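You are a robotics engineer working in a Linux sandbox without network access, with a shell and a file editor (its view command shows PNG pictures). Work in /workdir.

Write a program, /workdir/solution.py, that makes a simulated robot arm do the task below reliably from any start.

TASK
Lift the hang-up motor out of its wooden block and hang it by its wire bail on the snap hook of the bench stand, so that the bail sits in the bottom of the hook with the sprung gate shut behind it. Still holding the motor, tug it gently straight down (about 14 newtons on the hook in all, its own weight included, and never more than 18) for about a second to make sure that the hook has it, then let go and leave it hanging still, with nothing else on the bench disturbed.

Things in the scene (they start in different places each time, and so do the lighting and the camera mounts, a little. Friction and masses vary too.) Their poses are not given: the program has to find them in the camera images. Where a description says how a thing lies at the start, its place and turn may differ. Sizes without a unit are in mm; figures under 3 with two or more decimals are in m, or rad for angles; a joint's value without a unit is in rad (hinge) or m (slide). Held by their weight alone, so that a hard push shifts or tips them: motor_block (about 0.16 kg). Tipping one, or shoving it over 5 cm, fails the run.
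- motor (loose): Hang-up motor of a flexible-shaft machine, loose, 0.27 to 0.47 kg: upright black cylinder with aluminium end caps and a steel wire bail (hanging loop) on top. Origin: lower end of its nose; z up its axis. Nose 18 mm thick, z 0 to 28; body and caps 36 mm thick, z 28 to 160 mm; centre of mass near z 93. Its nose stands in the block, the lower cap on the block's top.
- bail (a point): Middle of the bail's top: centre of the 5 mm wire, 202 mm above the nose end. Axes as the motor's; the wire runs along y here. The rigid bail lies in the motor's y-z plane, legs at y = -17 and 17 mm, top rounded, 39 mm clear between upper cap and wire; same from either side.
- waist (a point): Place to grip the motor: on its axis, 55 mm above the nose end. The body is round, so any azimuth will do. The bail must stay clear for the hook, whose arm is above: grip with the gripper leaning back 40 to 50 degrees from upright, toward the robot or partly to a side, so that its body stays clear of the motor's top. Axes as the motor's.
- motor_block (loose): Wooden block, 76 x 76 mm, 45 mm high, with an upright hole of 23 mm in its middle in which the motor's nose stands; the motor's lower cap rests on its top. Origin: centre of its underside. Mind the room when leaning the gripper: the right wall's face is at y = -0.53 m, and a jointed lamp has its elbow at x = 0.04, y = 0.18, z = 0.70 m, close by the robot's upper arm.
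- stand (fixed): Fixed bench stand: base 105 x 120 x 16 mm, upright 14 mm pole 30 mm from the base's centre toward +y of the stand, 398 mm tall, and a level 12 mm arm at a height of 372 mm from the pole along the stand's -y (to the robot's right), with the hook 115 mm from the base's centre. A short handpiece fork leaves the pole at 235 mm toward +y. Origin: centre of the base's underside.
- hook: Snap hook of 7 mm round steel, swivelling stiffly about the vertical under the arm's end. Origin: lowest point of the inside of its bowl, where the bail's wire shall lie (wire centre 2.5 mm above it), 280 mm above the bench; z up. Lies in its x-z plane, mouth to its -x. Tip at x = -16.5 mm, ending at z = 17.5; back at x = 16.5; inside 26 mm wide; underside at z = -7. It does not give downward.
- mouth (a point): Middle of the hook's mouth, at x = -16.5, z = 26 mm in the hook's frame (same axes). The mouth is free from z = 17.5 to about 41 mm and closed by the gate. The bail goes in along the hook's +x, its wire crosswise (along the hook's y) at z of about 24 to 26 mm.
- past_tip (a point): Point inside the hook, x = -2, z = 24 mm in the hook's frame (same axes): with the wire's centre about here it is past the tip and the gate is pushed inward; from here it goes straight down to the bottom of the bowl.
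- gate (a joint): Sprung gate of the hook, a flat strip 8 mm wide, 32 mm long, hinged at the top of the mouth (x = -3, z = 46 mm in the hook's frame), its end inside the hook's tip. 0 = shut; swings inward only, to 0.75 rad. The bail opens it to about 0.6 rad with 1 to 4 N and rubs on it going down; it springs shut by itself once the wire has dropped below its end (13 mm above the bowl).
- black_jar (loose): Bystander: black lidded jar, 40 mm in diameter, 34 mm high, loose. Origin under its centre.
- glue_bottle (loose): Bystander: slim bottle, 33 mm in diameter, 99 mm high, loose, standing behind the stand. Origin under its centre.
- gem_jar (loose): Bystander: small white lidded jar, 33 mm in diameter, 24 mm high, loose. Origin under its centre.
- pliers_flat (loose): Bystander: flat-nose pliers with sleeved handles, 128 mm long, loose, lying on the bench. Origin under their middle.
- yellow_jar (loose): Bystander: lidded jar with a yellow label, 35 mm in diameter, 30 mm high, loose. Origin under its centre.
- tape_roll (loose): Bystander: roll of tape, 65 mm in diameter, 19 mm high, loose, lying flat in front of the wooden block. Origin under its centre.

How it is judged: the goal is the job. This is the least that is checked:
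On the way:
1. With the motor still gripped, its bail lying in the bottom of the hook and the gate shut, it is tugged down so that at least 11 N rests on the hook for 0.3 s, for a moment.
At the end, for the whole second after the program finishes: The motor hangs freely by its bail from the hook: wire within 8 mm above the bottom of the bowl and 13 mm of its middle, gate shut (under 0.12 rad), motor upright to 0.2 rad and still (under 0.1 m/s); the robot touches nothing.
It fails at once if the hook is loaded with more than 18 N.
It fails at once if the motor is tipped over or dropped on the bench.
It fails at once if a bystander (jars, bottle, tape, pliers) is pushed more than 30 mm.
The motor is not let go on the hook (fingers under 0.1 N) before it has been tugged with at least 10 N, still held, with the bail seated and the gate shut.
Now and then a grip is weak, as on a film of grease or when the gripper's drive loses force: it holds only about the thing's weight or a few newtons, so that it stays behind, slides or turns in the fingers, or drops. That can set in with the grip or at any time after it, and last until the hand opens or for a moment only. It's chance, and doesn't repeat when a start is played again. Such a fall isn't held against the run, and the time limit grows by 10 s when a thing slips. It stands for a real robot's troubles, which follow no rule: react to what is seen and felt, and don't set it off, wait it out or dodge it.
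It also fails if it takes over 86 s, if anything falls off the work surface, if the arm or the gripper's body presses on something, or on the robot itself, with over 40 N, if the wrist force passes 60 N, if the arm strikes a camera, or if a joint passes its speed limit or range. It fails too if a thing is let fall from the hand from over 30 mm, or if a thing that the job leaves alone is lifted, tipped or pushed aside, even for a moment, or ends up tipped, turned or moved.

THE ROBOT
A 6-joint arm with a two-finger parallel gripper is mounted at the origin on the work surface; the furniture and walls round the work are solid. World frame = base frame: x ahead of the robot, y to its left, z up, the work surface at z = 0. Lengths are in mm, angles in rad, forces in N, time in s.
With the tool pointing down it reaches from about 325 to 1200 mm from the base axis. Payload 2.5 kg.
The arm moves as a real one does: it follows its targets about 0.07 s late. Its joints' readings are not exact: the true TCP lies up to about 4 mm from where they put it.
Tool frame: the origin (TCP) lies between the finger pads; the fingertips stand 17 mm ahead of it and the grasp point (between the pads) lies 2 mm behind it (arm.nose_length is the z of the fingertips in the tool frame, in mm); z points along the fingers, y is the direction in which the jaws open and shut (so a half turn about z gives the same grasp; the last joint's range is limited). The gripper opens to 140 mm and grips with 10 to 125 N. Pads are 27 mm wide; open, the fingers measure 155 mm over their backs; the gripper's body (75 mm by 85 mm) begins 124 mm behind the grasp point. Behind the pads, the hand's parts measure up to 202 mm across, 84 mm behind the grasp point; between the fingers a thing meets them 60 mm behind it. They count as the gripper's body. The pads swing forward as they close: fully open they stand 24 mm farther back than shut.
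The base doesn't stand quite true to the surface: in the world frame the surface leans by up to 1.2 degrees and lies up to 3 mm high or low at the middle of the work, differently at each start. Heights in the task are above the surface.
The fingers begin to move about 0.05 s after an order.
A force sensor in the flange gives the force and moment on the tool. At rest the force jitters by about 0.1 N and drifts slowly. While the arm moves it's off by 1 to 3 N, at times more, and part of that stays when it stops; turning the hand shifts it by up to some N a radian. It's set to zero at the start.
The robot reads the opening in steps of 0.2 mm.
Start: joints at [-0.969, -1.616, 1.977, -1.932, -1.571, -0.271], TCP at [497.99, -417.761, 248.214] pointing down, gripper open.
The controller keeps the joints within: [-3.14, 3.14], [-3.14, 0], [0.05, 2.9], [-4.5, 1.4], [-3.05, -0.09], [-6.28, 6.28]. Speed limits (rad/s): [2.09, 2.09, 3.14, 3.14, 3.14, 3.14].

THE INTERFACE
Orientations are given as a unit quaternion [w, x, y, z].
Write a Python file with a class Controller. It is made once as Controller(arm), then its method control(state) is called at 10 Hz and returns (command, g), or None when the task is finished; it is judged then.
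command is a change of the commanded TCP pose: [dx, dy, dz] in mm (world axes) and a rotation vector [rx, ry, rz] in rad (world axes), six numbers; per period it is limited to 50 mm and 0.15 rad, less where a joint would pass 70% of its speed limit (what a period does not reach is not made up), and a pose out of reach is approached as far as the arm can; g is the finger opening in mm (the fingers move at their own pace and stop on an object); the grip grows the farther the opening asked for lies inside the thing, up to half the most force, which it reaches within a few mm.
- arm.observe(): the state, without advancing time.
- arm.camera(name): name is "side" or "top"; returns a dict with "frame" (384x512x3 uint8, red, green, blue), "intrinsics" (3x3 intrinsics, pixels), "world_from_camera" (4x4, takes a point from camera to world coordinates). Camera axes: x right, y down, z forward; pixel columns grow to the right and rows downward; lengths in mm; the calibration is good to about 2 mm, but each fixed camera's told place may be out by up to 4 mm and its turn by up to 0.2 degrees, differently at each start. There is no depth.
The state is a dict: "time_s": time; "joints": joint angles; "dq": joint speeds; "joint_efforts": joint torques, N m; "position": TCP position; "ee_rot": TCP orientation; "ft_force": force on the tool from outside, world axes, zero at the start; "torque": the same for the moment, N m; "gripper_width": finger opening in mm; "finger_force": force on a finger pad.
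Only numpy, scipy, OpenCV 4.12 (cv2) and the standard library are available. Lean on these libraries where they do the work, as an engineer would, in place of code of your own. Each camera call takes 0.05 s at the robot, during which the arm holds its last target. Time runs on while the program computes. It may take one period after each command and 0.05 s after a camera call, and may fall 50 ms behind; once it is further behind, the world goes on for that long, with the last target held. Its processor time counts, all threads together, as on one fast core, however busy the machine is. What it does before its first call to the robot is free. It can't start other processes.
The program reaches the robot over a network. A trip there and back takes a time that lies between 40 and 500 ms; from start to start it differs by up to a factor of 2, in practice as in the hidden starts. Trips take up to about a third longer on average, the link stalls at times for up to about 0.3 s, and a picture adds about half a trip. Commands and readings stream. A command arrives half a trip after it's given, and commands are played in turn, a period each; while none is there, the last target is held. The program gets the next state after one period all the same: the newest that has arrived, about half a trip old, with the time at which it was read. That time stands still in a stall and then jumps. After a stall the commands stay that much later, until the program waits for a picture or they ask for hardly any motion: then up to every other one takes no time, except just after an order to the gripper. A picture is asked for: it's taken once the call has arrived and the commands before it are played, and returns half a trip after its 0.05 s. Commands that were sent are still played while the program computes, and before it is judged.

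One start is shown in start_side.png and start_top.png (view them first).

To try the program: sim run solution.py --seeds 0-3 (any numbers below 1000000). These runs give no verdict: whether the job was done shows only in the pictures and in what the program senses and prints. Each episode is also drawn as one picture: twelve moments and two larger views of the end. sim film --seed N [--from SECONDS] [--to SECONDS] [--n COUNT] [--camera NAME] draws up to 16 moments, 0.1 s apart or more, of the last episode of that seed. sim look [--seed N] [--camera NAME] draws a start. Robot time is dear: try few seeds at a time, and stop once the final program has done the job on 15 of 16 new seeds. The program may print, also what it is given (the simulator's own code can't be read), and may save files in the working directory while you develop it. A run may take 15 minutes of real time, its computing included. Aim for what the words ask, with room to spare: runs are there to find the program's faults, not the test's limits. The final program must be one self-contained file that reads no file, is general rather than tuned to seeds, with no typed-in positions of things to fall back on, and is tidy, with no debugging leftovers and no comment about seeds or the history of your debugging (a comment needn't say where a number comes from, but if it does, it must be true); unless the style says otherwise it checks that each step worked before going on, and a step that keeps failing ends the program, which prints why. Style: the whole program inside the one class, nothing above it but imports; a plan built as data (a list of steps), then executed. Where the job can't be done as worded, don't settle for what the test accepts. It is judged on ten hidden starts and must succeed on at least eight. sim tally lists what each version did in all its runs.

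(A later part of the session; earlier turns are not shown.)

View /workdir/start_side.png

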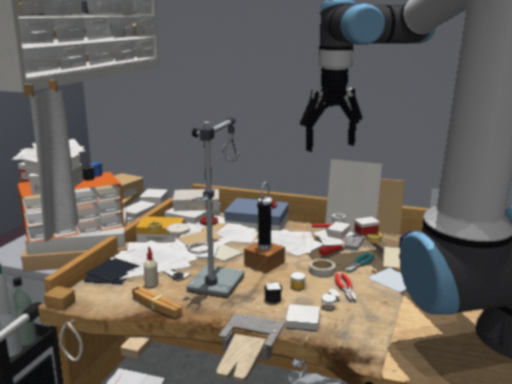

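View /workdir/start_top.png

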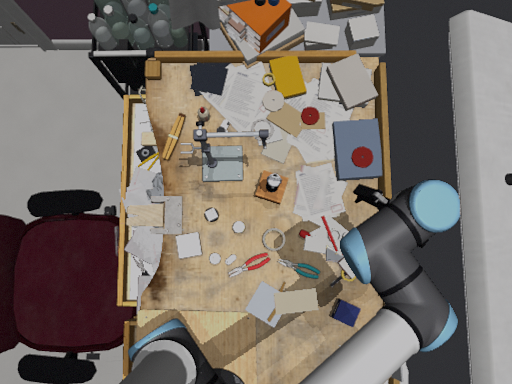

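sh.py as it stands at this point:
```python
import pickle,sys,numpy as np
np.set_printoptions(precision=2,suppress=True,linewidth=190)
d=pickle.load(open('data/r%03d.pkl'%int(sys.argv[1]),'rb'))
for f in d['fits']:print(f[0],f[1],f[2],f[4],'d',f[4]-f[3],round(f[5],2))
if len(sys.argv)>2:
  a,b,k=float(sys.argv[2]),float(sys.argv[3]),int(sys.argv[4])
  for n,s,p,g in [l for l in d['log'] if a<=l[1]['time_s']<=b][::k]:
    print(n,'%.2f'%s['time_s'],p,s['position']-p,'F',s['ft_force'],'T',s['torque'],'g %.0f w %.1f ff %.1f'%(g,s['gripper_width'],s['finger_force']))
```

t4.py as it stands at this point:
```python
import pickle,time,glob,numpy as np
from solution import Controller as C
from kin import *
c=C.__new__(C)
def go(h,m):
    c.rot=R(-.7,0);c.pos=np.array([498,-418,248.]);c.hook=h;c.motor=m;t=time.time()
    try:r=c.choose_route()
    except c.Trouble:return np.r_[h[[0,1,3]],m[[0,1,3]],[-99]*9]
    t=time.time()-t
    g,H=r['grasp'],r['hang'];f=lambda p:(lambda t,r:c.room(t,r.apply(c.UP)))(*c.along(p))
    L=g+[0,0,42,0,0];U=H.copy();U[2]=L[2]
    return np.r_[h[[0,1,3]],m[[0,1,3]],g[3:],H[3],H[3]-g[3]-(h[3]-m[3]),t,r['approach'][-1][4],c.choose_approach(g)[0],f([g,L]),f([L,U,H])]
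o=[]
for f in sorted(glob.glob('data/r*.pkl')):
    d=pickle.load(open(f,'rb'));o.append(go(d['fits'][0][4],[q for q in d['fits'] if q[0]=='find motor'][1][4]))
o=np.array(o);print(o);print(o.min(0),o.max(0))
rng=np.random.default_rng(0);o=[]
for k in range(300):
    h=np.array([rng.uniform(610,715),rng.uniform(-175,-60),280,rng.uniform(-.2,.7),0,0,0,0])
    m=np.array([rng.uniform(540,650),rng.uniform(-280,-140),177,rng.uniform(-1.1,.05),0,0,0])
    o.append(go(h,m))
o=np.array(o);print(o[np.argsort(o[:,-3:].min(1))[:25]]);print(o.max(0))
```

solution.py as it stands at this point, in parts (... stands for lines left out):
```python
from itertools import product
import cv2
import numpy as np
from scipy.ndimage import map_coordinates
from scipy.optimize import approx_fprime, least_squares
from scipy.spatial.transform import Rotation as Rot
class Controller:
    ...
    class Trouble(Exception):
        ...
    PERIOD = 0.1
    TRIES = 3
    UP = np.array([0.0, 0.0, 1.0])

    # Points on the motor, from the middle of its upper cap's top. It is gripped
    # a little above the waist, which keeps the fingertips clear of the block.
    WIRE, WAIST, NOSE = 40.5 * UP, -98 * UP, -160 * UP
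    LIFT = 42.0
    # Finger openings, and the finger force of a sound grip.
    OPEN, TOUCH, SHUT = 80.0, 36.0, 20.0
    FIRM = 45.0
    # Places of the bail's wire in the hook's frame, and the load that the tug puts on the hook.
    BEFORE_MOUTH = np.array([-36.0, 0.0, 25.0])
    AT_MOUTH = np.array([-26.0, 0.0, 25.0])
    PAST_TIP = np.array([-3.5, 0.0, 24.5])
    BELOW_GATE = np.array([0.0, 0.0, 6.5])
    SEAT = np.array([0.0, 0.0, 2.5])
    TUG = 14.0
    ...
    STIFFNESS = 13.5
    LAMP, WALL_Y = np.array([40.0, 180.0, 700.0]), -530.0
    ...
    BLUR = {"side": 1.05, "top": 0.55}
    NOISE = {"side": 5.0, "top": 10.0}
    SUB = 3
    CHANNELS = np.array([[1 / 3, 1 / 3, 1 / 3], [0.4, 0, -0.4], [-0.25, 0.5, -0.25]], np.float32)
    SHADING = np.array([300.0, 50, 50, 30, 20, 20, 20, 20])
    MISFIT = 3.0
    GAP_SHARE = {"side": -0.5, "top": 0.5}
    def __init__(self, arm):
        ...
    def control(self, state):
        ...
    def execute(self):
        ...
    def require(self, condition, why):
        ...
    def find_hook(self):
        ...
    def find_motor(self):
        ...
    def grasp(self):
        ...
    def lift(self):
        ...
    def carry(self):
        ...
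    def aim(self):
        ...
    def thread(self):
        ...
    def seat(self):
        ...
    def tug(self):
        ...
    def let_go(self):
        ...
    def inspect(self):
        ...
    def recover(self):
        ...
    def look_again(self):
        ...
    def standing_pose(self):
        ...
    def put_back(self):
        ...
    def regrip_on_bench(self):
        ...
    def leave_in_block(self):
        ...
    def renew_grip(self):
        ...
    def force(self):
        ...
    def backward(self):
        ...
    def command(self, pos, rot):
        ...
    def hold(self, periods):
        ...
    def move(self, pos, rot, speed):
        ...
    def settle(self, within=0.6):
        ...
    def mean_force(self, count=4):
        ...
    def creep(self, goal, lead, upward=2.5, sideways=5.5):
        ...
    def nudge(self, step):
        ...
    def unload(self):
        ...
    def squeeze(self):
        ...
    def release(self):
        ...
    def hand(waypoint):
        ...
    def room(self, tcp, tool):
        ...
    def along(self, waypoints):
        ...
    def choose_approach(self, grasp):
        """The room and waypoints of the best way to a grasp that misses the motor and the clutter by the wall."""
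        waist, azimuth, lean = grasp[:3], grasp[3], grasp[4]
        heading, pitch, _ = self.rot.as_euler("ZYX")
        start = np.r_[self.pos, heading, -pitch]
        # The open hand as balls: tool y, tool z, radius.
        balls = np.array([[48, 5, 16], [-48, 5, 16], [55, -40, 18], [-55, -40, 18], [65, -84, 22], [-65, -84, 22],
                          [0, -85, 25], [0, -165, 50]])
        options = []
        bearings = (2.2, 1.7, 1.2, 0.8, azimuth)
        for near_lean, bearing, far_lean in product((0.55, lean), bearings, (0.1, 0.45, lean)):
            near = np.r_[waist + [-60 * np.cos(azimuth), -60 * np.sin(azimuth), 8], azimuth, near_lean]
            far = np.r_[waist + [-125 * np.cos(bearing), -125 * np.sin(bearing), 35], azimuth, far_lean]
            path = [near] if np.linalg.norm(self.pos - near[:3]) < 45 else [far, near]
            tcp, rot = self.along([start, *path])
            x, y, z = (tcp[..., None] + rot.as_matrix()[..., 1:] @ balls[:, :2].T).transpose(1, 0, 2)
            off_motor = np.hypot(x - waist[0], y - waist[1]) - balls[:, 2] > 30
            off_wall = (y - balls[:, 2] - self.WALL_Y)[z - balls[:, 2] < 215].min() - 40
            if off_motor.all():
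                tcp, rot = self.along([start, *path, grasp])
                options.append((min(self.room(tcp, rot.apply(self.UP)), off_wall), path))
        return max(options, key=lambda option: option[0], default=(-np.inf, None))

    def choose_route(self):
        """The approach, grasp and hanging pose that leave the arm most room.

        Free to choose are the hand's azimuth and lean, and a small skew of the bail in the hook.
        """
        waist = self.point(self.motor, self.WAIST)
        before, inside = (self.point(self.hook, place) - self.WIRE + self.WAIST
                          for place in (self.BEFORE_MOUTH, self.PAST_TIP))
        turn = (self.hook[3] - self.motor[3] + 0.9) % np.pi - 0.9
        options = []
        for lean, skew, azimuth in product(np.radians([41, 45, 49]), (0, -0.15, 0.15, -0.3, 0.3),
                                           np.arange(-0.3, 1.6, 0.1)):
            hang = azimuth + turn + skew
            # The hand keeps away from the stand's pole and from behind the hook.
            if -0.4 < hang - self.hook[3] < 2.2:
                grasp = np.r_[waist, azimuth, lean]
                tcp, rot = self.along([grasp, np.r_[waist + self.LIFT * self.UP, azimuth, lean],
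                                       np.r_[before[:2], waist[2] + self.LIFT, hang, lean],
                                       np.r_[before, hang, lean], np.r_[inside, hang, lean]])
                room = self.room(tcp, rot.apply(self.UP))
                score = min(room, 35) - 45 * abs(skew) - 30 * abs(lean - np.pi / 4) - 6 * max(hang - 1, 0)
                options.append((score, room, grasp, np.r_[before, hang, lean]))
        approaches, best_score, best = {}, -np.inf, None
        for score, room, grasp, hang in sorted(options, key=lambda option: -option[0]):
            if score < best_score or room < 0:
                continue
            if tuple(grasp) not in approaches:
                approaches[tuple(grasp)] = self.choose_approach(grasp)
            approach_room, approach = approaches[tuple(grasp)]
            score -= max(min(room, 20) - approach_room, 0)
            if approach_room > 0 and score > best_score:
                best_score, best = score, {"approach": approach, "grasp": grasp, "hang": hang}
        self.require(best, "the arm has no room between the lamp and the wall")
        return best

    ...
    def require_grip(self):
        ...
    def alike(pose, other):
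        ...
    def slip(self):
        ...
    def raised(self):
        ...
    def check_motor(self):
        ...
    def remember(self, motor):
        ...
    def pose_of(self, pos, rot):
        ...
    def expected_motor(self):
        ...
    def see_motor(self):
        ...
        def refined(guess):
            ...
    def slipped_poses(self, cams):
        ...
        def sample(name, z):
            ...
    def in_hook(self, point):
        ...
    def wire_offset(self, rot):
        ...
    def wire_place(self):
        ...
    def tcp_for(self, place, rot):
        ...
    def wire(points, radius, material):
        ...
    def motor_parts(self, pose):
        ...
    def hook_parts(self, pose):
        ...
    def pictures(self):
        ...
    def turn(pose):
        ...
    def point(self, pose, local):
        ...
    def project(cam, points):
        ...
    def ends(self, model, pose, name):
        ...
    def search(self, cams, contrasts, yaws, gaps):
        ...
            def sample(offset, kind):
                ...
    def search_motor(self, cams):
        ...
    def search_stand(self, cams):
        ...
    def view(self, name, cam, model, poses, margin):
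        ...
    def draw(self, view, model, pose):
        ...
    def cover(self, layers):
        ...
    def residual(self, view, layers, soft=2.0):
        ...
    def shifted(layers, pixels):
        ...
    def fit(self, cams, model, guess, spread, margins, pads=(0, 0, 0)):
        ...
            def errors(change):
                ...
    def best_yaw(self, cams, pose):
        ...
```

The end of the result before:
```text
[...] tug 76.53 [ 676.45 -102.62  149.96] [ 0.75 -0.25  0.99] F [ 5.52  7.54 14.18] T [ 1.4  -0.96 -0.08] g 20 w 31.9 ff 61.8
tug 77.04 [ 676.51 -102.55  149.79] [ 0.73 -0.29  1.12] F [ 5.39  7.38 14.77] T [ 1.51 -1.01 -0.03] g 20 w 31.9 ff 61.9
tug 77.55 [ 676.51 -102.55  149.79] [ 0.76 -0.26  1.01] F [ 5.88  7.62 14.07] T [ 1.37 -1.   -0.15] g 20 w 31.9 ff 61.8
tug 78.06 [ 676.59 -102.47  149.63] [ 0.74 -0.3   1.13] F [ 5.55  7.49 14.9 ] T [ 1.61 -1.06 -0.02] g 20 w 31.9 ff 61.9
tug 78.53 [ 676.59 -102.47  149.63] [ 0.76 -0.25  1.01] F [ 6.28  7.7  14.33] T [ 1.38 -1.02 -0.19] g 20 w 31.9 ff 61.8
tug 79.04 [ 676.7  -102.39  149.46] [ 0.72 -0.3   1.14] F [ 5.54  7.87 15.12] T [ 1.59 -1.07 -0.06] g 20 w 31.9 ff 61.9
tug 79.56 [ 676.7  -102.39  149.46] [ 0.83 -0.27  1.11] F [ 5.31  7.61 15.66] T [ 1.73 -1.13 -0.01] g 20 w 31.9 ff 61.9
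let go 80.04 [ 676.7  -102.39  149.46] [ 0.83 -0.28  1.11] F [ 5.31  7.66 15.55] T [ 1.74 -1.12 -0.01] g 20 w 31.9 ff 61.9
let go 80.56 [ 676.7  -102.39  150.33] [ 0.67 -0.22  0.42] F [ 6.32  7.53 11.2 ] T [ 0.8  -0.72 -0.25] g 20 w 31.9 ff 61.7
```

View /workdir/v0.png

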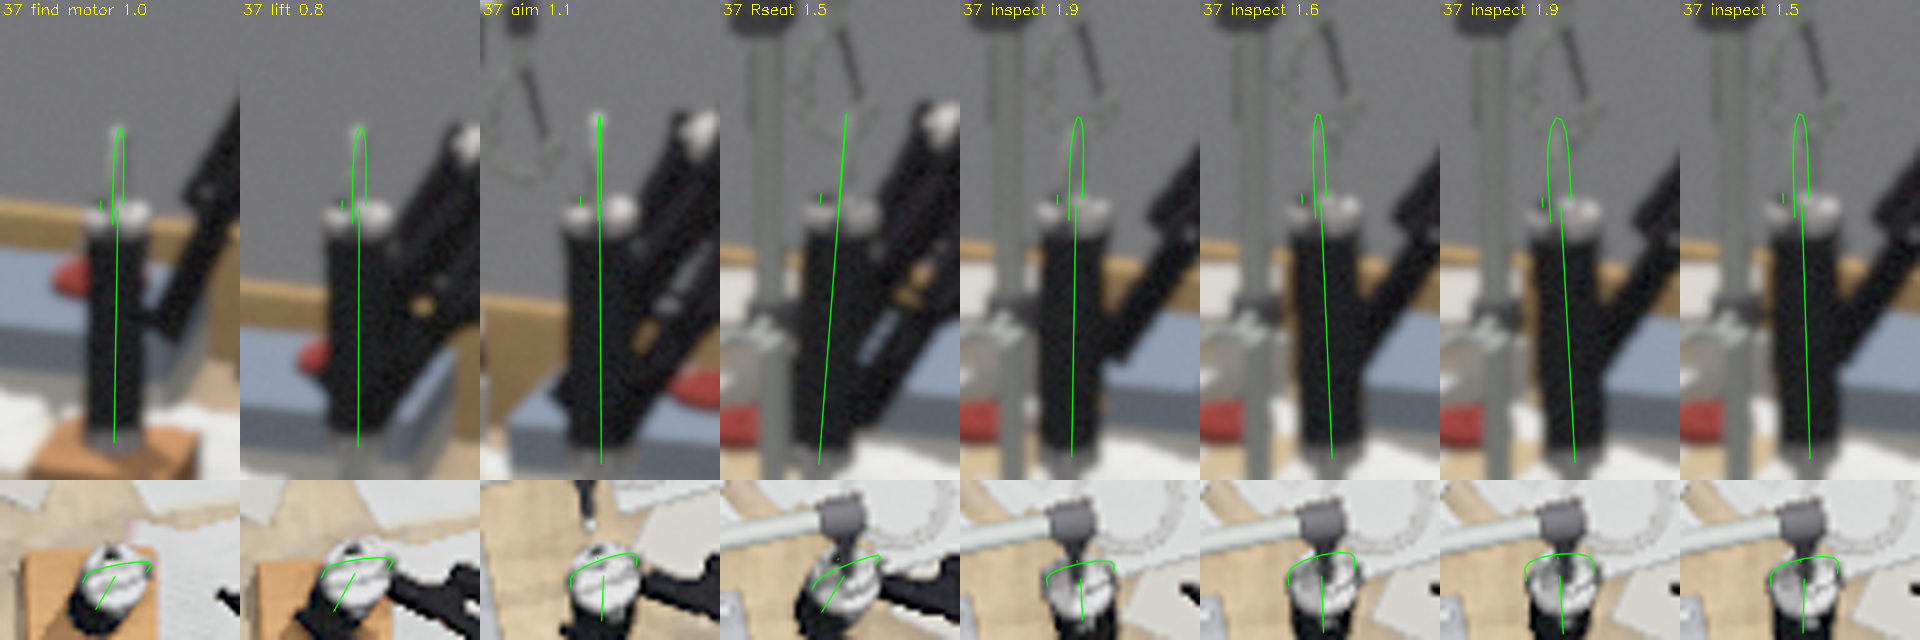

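```bash
cd /workdir; python3 sh.py 37 38 40.5 1| grep -v parts | cut -c1-150; python3 - <<'E'
import pickle,glob,numpy as np
np.set_printoptions(precision=2,suppress=True,linewidth=170)
for f in sorted(glob.glob('data/r*.pkl')):
    d=pickle.load(open(f,'rb'));L=d['log'];T=[l for l in L if l[0]=='thread'];G=[l for l in L if l[0]=='tug']
    if not G:continue
    h=d['fits'][0][4];F=np.array([l[1]['ft_force'] for l in T]);F-=F[:4].mean(0);t=np.array([l[1]['torque'] for l in T]);t-=t[:4].mean(0)
    a=d['route']['hang'][3];lf=[q for q in d['fits'] if q[0]=='lift'];dd=(lf[-1][4]-lf[-1][3])[:2] if lf else np.zeros(2)
    print(f,'rel az %.2f'%(a-h[3]),'w %.1f %.1f %.1f'%(T[0][1]['gripper_width'],T[-1][1]['gripper_width'],G[-1][1]['gripper_width']),'ff %.0f'%T[-1][1]['finger_force'],'Fmax %.1f'%np.hypot(*F[:,:2].T).max(),'Tz %.2f'%t[:,2].max(),'tug %.1f s'%(G[-1][1]['time_s']-G[0][1]['time_s']),dd)
E
```

```text
grasp 38.02 [ 608.95 -228.23   83.84] [ 0.02 -0.    0.03] F [4.85 4.34 2.68] T [-1.19  0.69  0.05] g 20 w 34.7 ff 23.8
grasp 38.13 [ 608.95 -228.23   83.84] [0.03 0.   0.03] F [4.7  4.49 2.79] T [-1.16  0.69  0.06] g 20 w 34.7 ff 23.3
grasp 38.21 [ 608.95 -228.23   83.84] [ 0.03 -0.01  0.03] F [4.68 4.28 2.73] T [-1.15  0.69  0.06] g 20 w 34.7 ff 23.3
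grasp 38.32 [ 608.95 -228.23   83.84] [ 0.03 -0.    0.03] F [4.78 4.36 2.82] T [-1.16  0.69  0.06] g 20 w 34.7 ff 23.3
grasp 38.43 [ 608.95 -228.23   83.84] [ 0.03 -0.    0.03] F [5.09 4.6  2.96] T [-1.15  0.7   0.07] g 20 w 34.7 ff 23.3
grasp 38.52 [ 608.95 -228.23   83.84] [ 0.03 -0.01  0.03] F [4.67 4.14 2.77] T [-1.16  0.69  0.06] g 20 w 34.7 ff 23.3
grasp 38.62 [ 608.95 -228.23   83.84] [ 0.03 -0.    0.03] F [4.64 4.29 2.81] T [-1.16  0.69  0.06] g 20 w 34.7 ff 23.3
grasp 38.73 [ 608.95 -228.23   83.84] [ 0.03 -0.01  0.03] F [4.56 4.41 2.86] T [-1.16  0.7   0.07] g 20 w 34.7 ff 23.3
grasp 38.83 [ 608.95 -228.23   83.84] [0.02 0.   0.02] F [4.37 4.22 3.03] T [-1.16  0.7   0.06] g 20 w 34.7 ff 23.3
grasp 38.92 [ 608.95 -228.23   83.84] [ 0.03 -0.    0.04] F [4.81 4.26 2.62] T [-1.16  0.69  0.06] g 20 w 34.7 ff 23.3
grasp 39.02 [ 608.95 -228.23   83.84] [0.03 0.   0.03] F [4.68 4.45 2.87] T [-1.16  0.69  0.07] g 20 w 34.7 ff 23.3
grasp 39.13 [ 608.95 -228.23   83.84] [ 0.02 -0.01  0.03] F [4.86 4.1  2.79] T [-1.16  0.69  0.06] g 20 w 34.7 ff 23.3
grasp 39.22 [ 608.95 -228.23   83.84] [ 0.03 -0.    0.03] F [4.47 4.62 2.85] T [-1.16  0.69  0.06] g 20 w 34.7 ff 23.3
grasp 39.33 [ 608.95 -228.23   83.84] [ 0.03 -0.    0.04] F [4.58 4.5  3.04] T [-1.16  0.7   0.06] g 20 w 34.7 ff 23.3
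grasp 39.42 [ 608.95 -228.23   83.84] [ 0.03 -0.    0.03] F [4.69 4.43 2.76] T [-1.15  0.7   0.07] g 20 w 34.7 ff 23.3
grasp 39.52 [ 608.95 -228.23   83.84] [ 0.03 -0.01  0.03] F [4.76 4.51 3.  ] T [-1.15  0.69  0.07] g 20 w 34.7 ff 23.3
grasp 39.60 [ 608.95 -228.23   83.84] [0.03 0.   0.03] F [4.7  4.3  2.77] T [-1.15  0.69  0.06] g 20 w 34.7 ff 23.3
Rgrasp 39.73 [ 608.95 -228.23   83.84] [ 0.03 -0.01  0.04] F [4.72 4.51 2.95] T [-1.15  0.7   0.07] g 32 w 34.7 ff 23.3
Rgrasp 39.83 [ 608.95 -228.23   83.84] [0.03 0.   0.03] F [4.77 4.31 2.87] T [-1.16  0.69  0.06] g 33 w 34.7 ff 23.3
Rgrasp 39.90 [ 608.95 -228.23   83.84] [0.03 0.   0.03] F [4.75 4.51 2.75] T [-1.16  0.7   0.07] g 34 w 34.7 ff 23.3
Rgrasp 39.90 [ 608.95 -228.23   83.84] [0.03 0.   0.03] F [4.75 4.51 2.75] T [-1.16  0.7   0.07] g 35 w 34.7 ff 23.3
Rgrasp 40.12 [ 608.95 -228.23   83.84] [ 0.03 -0.01  0.04] F [4.91 4.38 2.75] T [-1.16  0.69  0.06] g 36 w 34.7 ff 23.3
Rgrasp 40.19 [ 608.95 -228.23   83.84] [ 0.03 -0.    0.03] F [4.71 4.53 2.7 ] T [-1.15  0.69  0.06] g 38 w 34.7 ff 23.3
Rgrasp 40.29 [ 608.95 -228.23   83.84] [ 0.03 -0.03  0.06] F [3.77 4.25 3.63] T [-1.03  0.8   0.22] g 39 w 34.4 ff 29.8
Rgrasp 40.43 [ 608.95 -228.23   83.84] [-0.02  0.03 -0.02] F [4.71 4.33 1.88] T [-1.39  0.85  0.04] g 40 w 35.4 ff 10.0
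data/r001.pkl rel az 1.62 w 33.6 33.6 33.6 ff 62 Fmax 2.8 Tz 0.53 tug 1.8 s [ 2.77 -2.48]
data/r002.pkl rel az 0.92 w 32.9 32.9 32.9 ff 62 Fmax 3.2 Tz 0.51 tug 2.9 s [ 3.69 -2.59]
data/r003.pkl rel az 1.41 w 33.3 33.1 33.3 ff 62 Fmax 2.8 Tz 0.47 tug 1.8 s [-0.42  0.93]
data/r004.pkl rel az 1.07 w 33.3 33.3 33.3 ff 62 Fmax 2.4 Tz 0.44 tug 2.6 s [-3.38  4.65]
data/r005.pkl rel az 1.37 w 33.3 33.3 33.3 ff 62 Fmax 1.9 Tz 0.54 tug 1.8 s [0.76 0.23]
data/r007.pkl rel az 1.20 w 33.4 33.4 33.4 ff 62 Fmax 2.5 Tz 0.54 tug 1.7 s [ 1.22 -0.51]
data/r008.pkl rel az 0.97 w 32.9 32.9 32.9 ff 61 Fmax 2.9 Tz 0.44 tug 3.0 s [0.53 0.24]
data/r009.pkl rel az 1.33 w 33.4 33.4 33.4 ff 61 Fmax 3.6 Tz 0.55 tug 1.5 s [0.02 0.32]
data/r010.pkl rel az 1.36 w 33.3 33.3 33.3 ff 61 Fmax 2.9 Tz 0.49 tug 2.7 s [ 3.38 -2.32]
data/r011.pkl rel az 0.62 w 33.4 33.4 35.7 ff 62 Fmax 1.1 Tz 0.23 tug 6.3 s [-0.05  0.34]
data/r013.pkl rel az 0.62 w 33.6 33.6 35.9 ff 62 Fmax 2.6 Tz 0.25 tug 3.4 s [-0.47  1.36]
data/r015.pkl rel az 1.35 w 33.1 33.1 33.1 ff 63 Fmax 2.9 Tz 0.53 tug 8.3 s [0.75 0.27]
data/r016.pkl rel az 0.89 w 33.1 33.1 33.1 ff 62 Fmax 2.8 Tz 0.42 tug 3.6 s [ 4.47 -4.63]
data/r017.pkl rel az 0.74 w 32.9 32.9 32.9 ff 62 Fmax 3.3 Tz 0.34 tug 3.7 s [ 0.56 -0.1 ]
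data/r018.pkl rel az 0.83 w 33.3 33.3 33.3 ff 62 Fmax 2.9 Tz 0.39 tug 5.2 s [ 3.96 -4.85]
data/r020.pkl rel az 0.89 w 33.4 33.4 33.4 ff 61 Fmax 1.5 Tz 0.44 tug 2.7 s [-3.11  4.28]
data/r021.pkl rel az 0.55 w 32.9 32.9 32.9 ff 62 Fmax 3.0 Tz 0.23 tug 2.5 s [ 0.86 -1.1 ]
data/r022.pkl rel az 0.73 w 33.3 33.3 33.3 ff 61 Fmax 2.3 Tz 0.42 tug 4.0 s [-0.42  1.18]
data/r023.pkl rel az 1.26 w 33.1 33.1 33.1 ff 62 Fmax 2.5 Tz 0.49 tug 2.4 s [ 1.48 -0.76]
data/r024.pkl rel az 0.51 w 33.4 33.4 33.4 ff 62 Fmax 2.9 Tz 0.17 tug 3.5 s [-0.86  3.02]
data/r025.pkl rel az 1.23 w 33.4 33.4 33.4 ff 62 Fmax 2.6 Tz 0.48 tug 4.6 s [ 0.24 -0.39]
data/r026.pkl rel az 0.76 w 33.1 33.1 33.1 ff 62 Fmax 2.8 Tz 0.35 tug 2.6 s [ 3.67 -2.14]
data/r027.pkl rel az 0.93 w 33.4 33.4 33.4 ff 61 Fmax 2.1 Tz 0.43 tug 2.5 s [0.38 0.78]
data/r028.pkl rel az 1.35 w 33.7 33.7 33.7 ff 62 Fmax 2.7 Tz 0.55 tug 2.5 s [-2.72  2.08]
data/r029.pkl rel az 1.12 w 33.1 33.1 33.1 ff 62 Fmax 2.6 Tz 0.46 tug 3.7 s [ 0.92 -0.66]
data/r030.pkl rel az 0.41 w 32.8 32.3 31.6 ff 61 Fmax 1.0 Tz 0.05 tug 3.6 s [ 2.45 -2.6 ]
data/r031.pkl rel az 0.61 w 33.1 33.1 33.1 ff 61 Fmax 2.3 Tz 0.34 tug 4.8 s [0.02 0.22]
data/r033.pkl rel az 1.64 w 33.4 33.4 33.4 ff 61 Fmax 3.5 Tz 0.53 tug 2.6 s [-1.02  1.83]
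data/r035.pkl rel az 0.76 w 32.6 32.6 33.1 ff 69 Fmax 2.0 Tz 0.28 tug 16.3 s [-0.67  2.26]
data/r037.pkl rel az 0.74 w 32.9 31.9 31.9 ff 61 Fmax 1.1 Tz 0.26 tug 9.7 s [ 3.01 -0.92]
data/r038.pkl rel az 0.73 w 33.1 33.1 33.9 ff 61 Fmax 2.1 Tz 0.25 tug 18.7 s [-0.71  1.72]
```

```bash
cd /workdir; python3 sh.py 30 21 39 5| cut -c1-150; python3 - <<'E'
s=open('solution.py').read()
def rep(a,b):
    global s
    assert s.count(a)==1,a
    s=s.replace(a,b)
rep('''                grasp = np.r_[waist, azimuth, lean]
''','''                deeper = self.DEPTH * np.array([np.cos(azimuth), np.sin(azimuth), 0])
                grasp = np.r_[waist + deeper, azimuth, lean]
''')
rep("np.r_[waist + self.LIFT * self.UP, azimuth, lean],","grasp + [0, 0, self.LIFT, 0, 0],")
rep('''    LIFT = 42.0
''','''    # How far the TCP goes beyond the motor's axis, so that the pads lie fully on it; the lift out of the block.
    DEPTH, LIFT = 4.0, 42.0
''')
rep("waist, azimuth, lean = grasp[:3], grasp[3], grasp[4]","waist, azimuth, lean = self.point(self.motor, self.WAIST), grasp[3], grasp[4]")
rep('''                score = min(room, 35) - 45 * abs(skew) - 30 * abs(lean - np.pi / 4) - 6 * max(hang - 1, 0)
''','''                # With the hand side-on to the hook, the gate's push cannot turn the motor between the pads.
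                score = (min(room, 30) - 45 * abs(skew) - 30 * abs(lean - np.pi / 4)
                         - 12 * abs(hang - self.hook[3] - 1.35))
''')
open('solution.py','w').write(s)
E
export OMP_NUM_THREADS=1 OPENBLAS_NUM_THREADS=1; python3 t4.py | cut -c1-130 | head -44
```

```text
find hook 0 hook_parts [ 644.55 -120.98  277.4     0.48    0.01   -0.     -0.48    0.18] d [ 6.55  3.02 -2.6   0.3   0.01 -0.   -0.48 -0.  ] 0.43
find motor 1 motor_parts [ 573.18 -262.41  173.54    0.1     0.     -0.      0.6 ] d [ 7.18 -2.41 -0.86  0.1   0.   -0.    1.08] 1.05
find motor 1 motor_parts [ 573.16 -262.27  173.56    0.09    0.01   -0.      0.53] d [-0.03  0.14  0.02  0.09  0.    0.   -0.07] 0.75
lift 2 motor_parts [ 575.6  -264.88  215.6     0.12    0.      0.     -0.51] d [ 2.45 -2.6   0.04  0.03 -0.    0.   -0.02] 0.73
aim 3 motor_parts [ 609.2  -140.35  260.82    0.69    0.04   -0.03   -0.58] d [ 3.62  6.06  4.66  0.18 -0.06  0.05 -0.1 ] 1.79
inspect 4 motor_parts [ 646.91 -124.3   237.37    0.38   -0.01   -0.02   -1.62] d [ 2.32 -3.52 -2.03 -0.31 -0.02 -0.02 -1.14] 1.59
inspect 5 motor_parts [ 647.11 -124.5   237.43    0.42   -0.01   -0.02   -1.63] d [ 2.52 -3.72 -1.97 -0.27 -0.02 -0.02 -1.14] 1.54
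thread 21.02 [ 629.39 -123.41  164.62] [-1.32 -0.5  -0.22] F [ 3.1   2.18 -2.23] T [-1.86  1.52 -0.06] g 20 w 32.8 ff 61.4
thread 21.49 [ 630.76 -122.69  164.59] [-1.32 -0.5  -0.22] F [ 2.48  1.95 -1.86] T [-1.84  1.53 -0.02] g 20 w 32.8 ff 61.3
thread 21.98 [ 632.16 -121.96  164.56] [-1.32 -0.5  -0.23] F [ 2.04  1.92 -2.21] T [-1.84  1.54 -0.01] g 20 w 32.8 ff 61.3
thread 22.52 [ 633.79 -121.1   164.53] [-1.31 -0.5  -0.22] F [ 2.67  2.   -1.89] T [-1.84  1.53 -0.03] g 20 w 32.6 ff 61.3
thread 23.02 [ 635.27 -120.33  164.5 ] [-1.32 -0.5  -0.22] F [ 2.69  2.01 -1.85] T [-1.84  1.53 -0.04] g 20 w 32.6 ff 61.3
thread 23.52 [ 636.67 -119.6   164.47] [-1.32 -0.5  -0.23] F [ 2.9   1.95 -1.96] T [-1.84  1.53 -0.04] g 20 w 32.6 ff 61.3
thread 24.02 [ 638.1  -118.85  164.44] [-1.32 -0.5  -0.23] F [ 3.51  2.04 -2.28] T [-1.86  1.53 -0.05] g 20 w 32.4 ff 61.3
thread 24.51 [ 639.62 -118.06  164.4 ] [-1.32 -0.5  -0.23] F [ 3.11  2.49 -1.6 ] T [-1.85  1.53 -0.04] g 20 w 32.4 ff 61.3
thread 25.02 [ 641.19 -117.24  164.37] [-1.32 -0.5  -0.23] F [ 2.95  2.18 -2.2 ] T [-1.85  1.52 -0.05] g 20 w 32.4 ff 61.3
thread 25.51 [ 642.49 -116.55  164.34] [-1.21 -0.43 -0.24] F [ 3.25  2.03 -2.45] T [-1.85  1.52 -0.04] g 20 w 32.3 ff 61.3
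seat 26.01 [ 642.76 -116.41  162.8 ] [-0.38 -0.02  0.95] F [ 3.    1.91 -1.85] T [-1.85  1.53 -0.05] g 20 w 32.3 ff 61.3
seat 26.52 [ 643.03 -116.26  161.24] [-0.38 -0.02  0.9 ] F [ 3.11  2.95 -1.6 ] T [-1.83  1.53 -0.05] g 20 w 32.3 ff 61.3
seat 27.02 [ 643.27 -116.12  159.83] [-0.23 -0.07  0.97] F [2.74 2.56 0.43] T [-1.39  1.21 -0.01] g 20 w 32.1 ff 61.2
seat 27.52 [ 643.51 -115.99  158.48] [-0.26 -0.06  0.97] F [ 3.5   2.4  -0.27] T [-1.53  1.28 -0.05] g 20 w 32.1 ff 61.2
seat 28.02 [ 643.76 -115.85  157.04] [-0.29 -0.05  0.96] F [ 3.24  2.27 -0.73] T [-1.62  1.33 -0.07] g 20 w 32.1 ff 61.3
seat 28.52 [ 644.02 -115.71  155.53] [-0.31 -0.03  0.96] F [ 3.36  2.44 -0.91] T [-1.68  1.38 -0.09] g 20 w 32.1 ff 61.3
seat 29.02 [ 644.28 -115.57  154.04] [-0.34 -0.02  0.92] F [ 3.16  2.56 -1.04] T [-1.74  1.43 -0.08] g 20 w 32.1 ff 61.3
seat 29.52 [ 644.53 -115.43  152.59] [-0.38  0.01  0.81] F [ 3.08  2.83 -1.86] T [-1.88  1.55 -0.09] g 20 w 32.1 ff 61.3
seat 30.02 [ 644.8  -115.28  151.06] [-0.37 -0.01  0.91] F [ 3.15  3.13 -1.88] T [-1.84  1.49 -0.09] g 20 w 32.1 ff 61.4
seat 30.52 [ 645.03 -115.15  149.7 ] [-0.35  0.01  0.8 ] F [ 3.03  2.42 -1.79] T [-1.82  1.49 -0.09] g 20 w 32.1 ff 61.4
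seat 31.02 [ 645.28 -115.02  148.29] [-0.36 -0.    0.92] F [ 3.19  2.73 -1.99] T [-1.81  1.48 -0.08] g 20 w 32.1 ff 61.3
seat 31.52 [ 645.53 -114.88  146.86] [-0.37 -0.01  0.95] F [ 3.32  1.95 -1.5 ] T [-1.81  1.47 -0.08] g 20 w 31.9 ff 61.3
seat 32.01 [ 645.61 -114.83  146.36] [-0.2   0.09 -0.01] F [ 3.33  1.96 -1.6 ] T [-1.81  1.48 -0.08] g 20 w 31.9 ff 61.3
seat 32.52 [ 645.61 -114.83  145.66] [-0.17  0.11  0.46] F [ 3.56  2.19 -1.9 ] T [-1.81  1.49 -0.09] g 20 w 31.9 ff 61.3
seat 33.00 [ 645.62 -114.82  144.57] [-0.14  0.08  0.7 ] F [ 3.18  2.1  -0.89] T [-1.72  1.41 -0.07] g 20 w 31.9 ff 61.3
seat 33.51 [ 645.62 -114.82  143.46] [-0.14  0.08  0.7 ] F [ 3.33  1.74 -1.31] T [-1.73  1.42 -0.08] g 20 w 31.8 ff 61.3
seat 34.02 [ 645.62 -114.81  142.49] [-0.07  0.02  0.7 ] F [ 3.26  1.72 -0.  ] T [-1.63  1.28 -0.17] g 20 w 31.6 ff 61.3
seat 34.49 [ 645.62 -114.81  141.92] [ 0.08 -0.07  0.51] F [3.35 1.61 3.04] T [-1.07  0.82 -0.17] g 20 w 31.6 ff 61.3
tug 35.02 [ 645.6  -114.85  141.54] [ 0.27 -0.16  0.72] F [3.24 1.45 4.86] T [-0.73  0.52 -0.21] g 20 w 31.6 ff 61.4
tug 35.51 [ 645.6  -114.88  141.35] [ 0.49 -0.34  0.68] F [2.92 1.14 9.2 ] T [ 0.1 -0.1 -0.1] g 20 w 31.6 ff 61.7
tug 36.02 [ 645.56 -114.91  141.17] [ 0.54 -0.32  0.87] F [2.77 1.5  9.18] T [ 0.06 -0.07 -0.12] g 20 w 31.6 ff 61.7
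tug 36.52 [ 645.54 -114.93  141.08] [ 0.63 -0.43  0.86] F [ 2.73  1.21 11.3 ] T [ 0.42 -0.39 -0.14] g 20 w 31.6 ff 61.8
tug 37.02 [ 645.5  -114.98  141.  ] [ 0.68 -0.38  0.95] F [ 2.82  0.82 10.67] T [ 0.41 -0.37 -0.15] g 20 w 31.6 ff 61.8
tug 37.52 [ 645.48 -115.01  140.96] [ 0.68 -0.45  0.94] F [ 2.19  1.03 12.22] T [ 0.65 -0.51 -0.05] g 20 w 31.6 ff 61.9
tug 38.02 [ 645.48 -115.01  140.96] [ 0.69 -0.45  0.94] F [ 2.13  1.14 12.19] T [ 0.64 -0.5  -0.04] g 20 w 31.6 ff 61.9
let go 38.51 [ 645.48 -115.01  141.57] [ 0.68 -0.45  0.33] F [ 2.32  0.92 12.1 ] T [ 0.64 -0.5  -0.05] g 20 w 31.6 ff 61.9
[[ 667.11 -115.54    0.3   587.08 -150.84   -0.16    1.2     0.79    1.66    0.      0.23    0.55   17.15   70.89   30.24]
 [ 687.85 -104.03    0.16  556.75 -209.93   -0.92    0.6     0.79    1.67    0.      0.12    0.55   19.95   36.6    39.74]
 [ 612.74 -106.32    0.13  566.23 -270.24   -0.12    0.9     0.79    1.15   -0.      0.16    0.55   16.75   18.23   16.96]
 [ 635.86 -168.69    0.19  577.6  -209.15   -0.91    0.5     0.72    1.6     0.      0.19    0.72   20.91   17.19   16.67]
 [ 665.62 -109.77    0.29  580.22 -203.41   -0.37    1.      0.79    1.67   -0.      0.15    0.55   21.98   64.24   31.99]
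 [ 682.4  -119.59    0.03  589.76 -212.49   -0.77    0.6     0.79    1.4    -0.      0.14    0.55   22.28   48.91   52.29]
 [ 709.74 -100.03    0.27  644.13 -268.26   -0.8     0.5     0.79    1.56    0.      0.14    0.55   21.02   92.39   36.31]
 [ 686.25  -66.47   -0.05  589.04 -232.63   -0.3     1.      0.79    1.26   -0.      0.14    0.55   26.26   37.88   44.06]
 [ 622.39 -136.11    0.04  549.73 -193.45   -0.07    1.2     0.79    1.31   -0.      0.17    0.55   18.74   43.51   46.31]
 [ 615.   -115.66    0.18  561.04 -218.88   -0.59    0.8     0.79    1.57    0.      0.13    0.55   20.88   62.9    48.21]
 [ 630.36 -113.95    0.53  570.52 -211.5    -0.74    0.7     0.72    1.97    0.      0.14    0.55   20.96   37.68   35.83]
 [ 691.72 -105.5     0.23  641.11 -257.72   -0.52    0.7     0.79    1.45   -0.      0.13    0.55   20.27   61.65   43.34]
 [ 684.   -100.82    0.3   585.84 -143.99   -0.45    0.9     0.79    1.65    0.      0.19    0.55   15.69   34.68   39.76]
 [ 673.68 -111.65    0.23  601.94 -262.47    0.18    0.9     0.79    0.96   -0.      0.14    0.55   21.39   25.41   26.47]
 [ 703.91 -121.01    0.49  572.84 -230.74   -0.33    0.8     0.72    1.62    0.      0.17    0.55   23.38   65.51   31.85]
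 [ 684.   -100.82    0.3   585.84 -144.     -0.45    0.9     0.79    1.65    0.      0.25    0.55   15.68   34.64   39.86]
 [ 670.57 -140.36    0.15  609.25 -177.64   -0.19    1.      0.79    1.34    0.      0.16    0.55   21.6    76.09   41.03]
 [ 673.37 -111.22    0.07  617.78 -210.22    0.46    1.1     0.79    1.01    0.3     0.11    0.55   26.13   29.61   31.52]
 [ 691.71 -114.53    0.19  593.27 -207.45   -0.23    1.1     0.79    1.52    0.      0.16    0.55   24.29   34.83   31.1 ]
 [ 661.   -141.51    0.37  587.13 -202.28   -0.19    1.      0.72    1.56    0.      0.14    0.55   22.45   70.3    31.03]
 [ 633.32 -196.17    0.42  554.16 -279.53   -0.25    0.4     0.79    1.07   -0.      0.25    0.55   14.01   55.22   37.1 ]
 [ 669.53 -111.55    0.29  600.38 -213.44    0.07    1.1     0.79    1.32    0.      0.13    0.55   25.5    29.98   34.76]
 [ 602.39 -102.16    0.37  556.94 -221.86   -0.66    0.7     0.79    1.73    0.      0.13    0.55   21.07   52.37   44.19]
 [ 702.63 -111.37    0.57  584.72 -249.94   -0.11    0.8     0.79    1.48   -0.      0.15    0.55   20.92   54.55   29.19]
 [ 678.09 -116.75    0.69  573.08 -204.15   -0.63    0.6     0.72    1.91    0.      0.12    0.55   20.51   25.64   26.  ]
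 [ 677.78 -114.5     0.53  561.79 -150.62    0.14    1.5     0.72    1.89    0.      0.27    0.55   15.19   55.61   37.15]
 [ 708.37 -107.98    0.48  614.54 -248.61   -0.63    0.6     0.72    1.71    0.      0.16    0.55   22.51   67.9    33.72]
 [ 692.99  -98.11    0.21  604.61 -137.74   -0.45    0.9     0.79    1.56    0.      0.27    0.55   16.69   42.06   48.45]
 [ 627.52 -120.24   -0.06  592.39 -262.15   -0.82    0.5     0.79    1.26    0.      0.18    0.55   18.66   73.6    50.86]
 [ 644.55 -120.98    0.48  573.16 -262.27    0.09    0.9     0.72    1.29   -0.      0.15    0.55   21.62   40.49   49.59]
 [ 671.57 -118.8     0.33  604.81 -163.28    0.29    1.4     0.79    1.44    0.      0.12    0.55   19.89   29.53   31.5 ]
 [ 685.83 -122.03    0.6   586.99 -261.28   -1.04    0.1     0.72    1.74    0.      0.12    0.72   18.85   28.29   28.31]
 [ 685.83 -122.03    0.6   586.97 -261.23   -1.04    0.1     0.72    1.74    0.      0.13    0.72   18.83   28.28   28.26]
 [ 678.96 -102.04    0.3   606.4  -224.8     0.17    1.      0.79    1.13    0.      0.12    0.55   26.55   37.96   47.28]
 [ 676.3  -109.43    0.23  602.46 -277.68   -0.01    0.7     0.86    0.93    0.      0.12    0.55   19.04   33.5    31.34]
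 [ 703.91 -121.01    0.49  572.82 -230.73   -0.33    0.8     0.72    1.63    0.      0.11    0.55   23.37   65.43   31.73]
 [ 678.96 -102.04    0.3   606.37 -224.76    0.16    1.      0.79    1.14    0.      0.11    0.55   26.56   37.95   47.01]
 [ 703.91 -121.01    0.49  572.9  -230.73   -0.33    0.8     0.72    1.62    0.      0.13    0.55   23.4    65.59   31.91]]
[ 602.39 -196.17   -0.06  549.73 -279.53   -1.04    0.1     0.72    0.93   -0.      0.11    0.55   14.01   17.19   16.67] [ 709.74
[[ 670.9  -153.02    0.68  551.82 -216.71   -0.65    0.6     0.72    1.92    0.      0.13    0.55   19.95   19.89    1.42]
 [ 643.43 -168.91    0.7   586.62 -185.01   -0.77    1.3     0.72    2.77    0.      0.17    0.55   20.89   42.69    2.76]
 [ 695.87 -146.68    0.57  559.52 -212.79   -0.95    0.5     0.72    2.02    0.      0.08    0.72   20.03   10.6     3.33]
 [ 647.14 -173.63    0.64  566.35 -242.11   -0.67    0.2     0.72    1.5     0.      0.23    0.72   10.95   11.23    3.68]
 [ 617.72 -166.91    0.58  609.75 -210.48   -0.91    0.2     0.72    1.69    0.      0.21    0.72    8.92   18.53    5.53]
```

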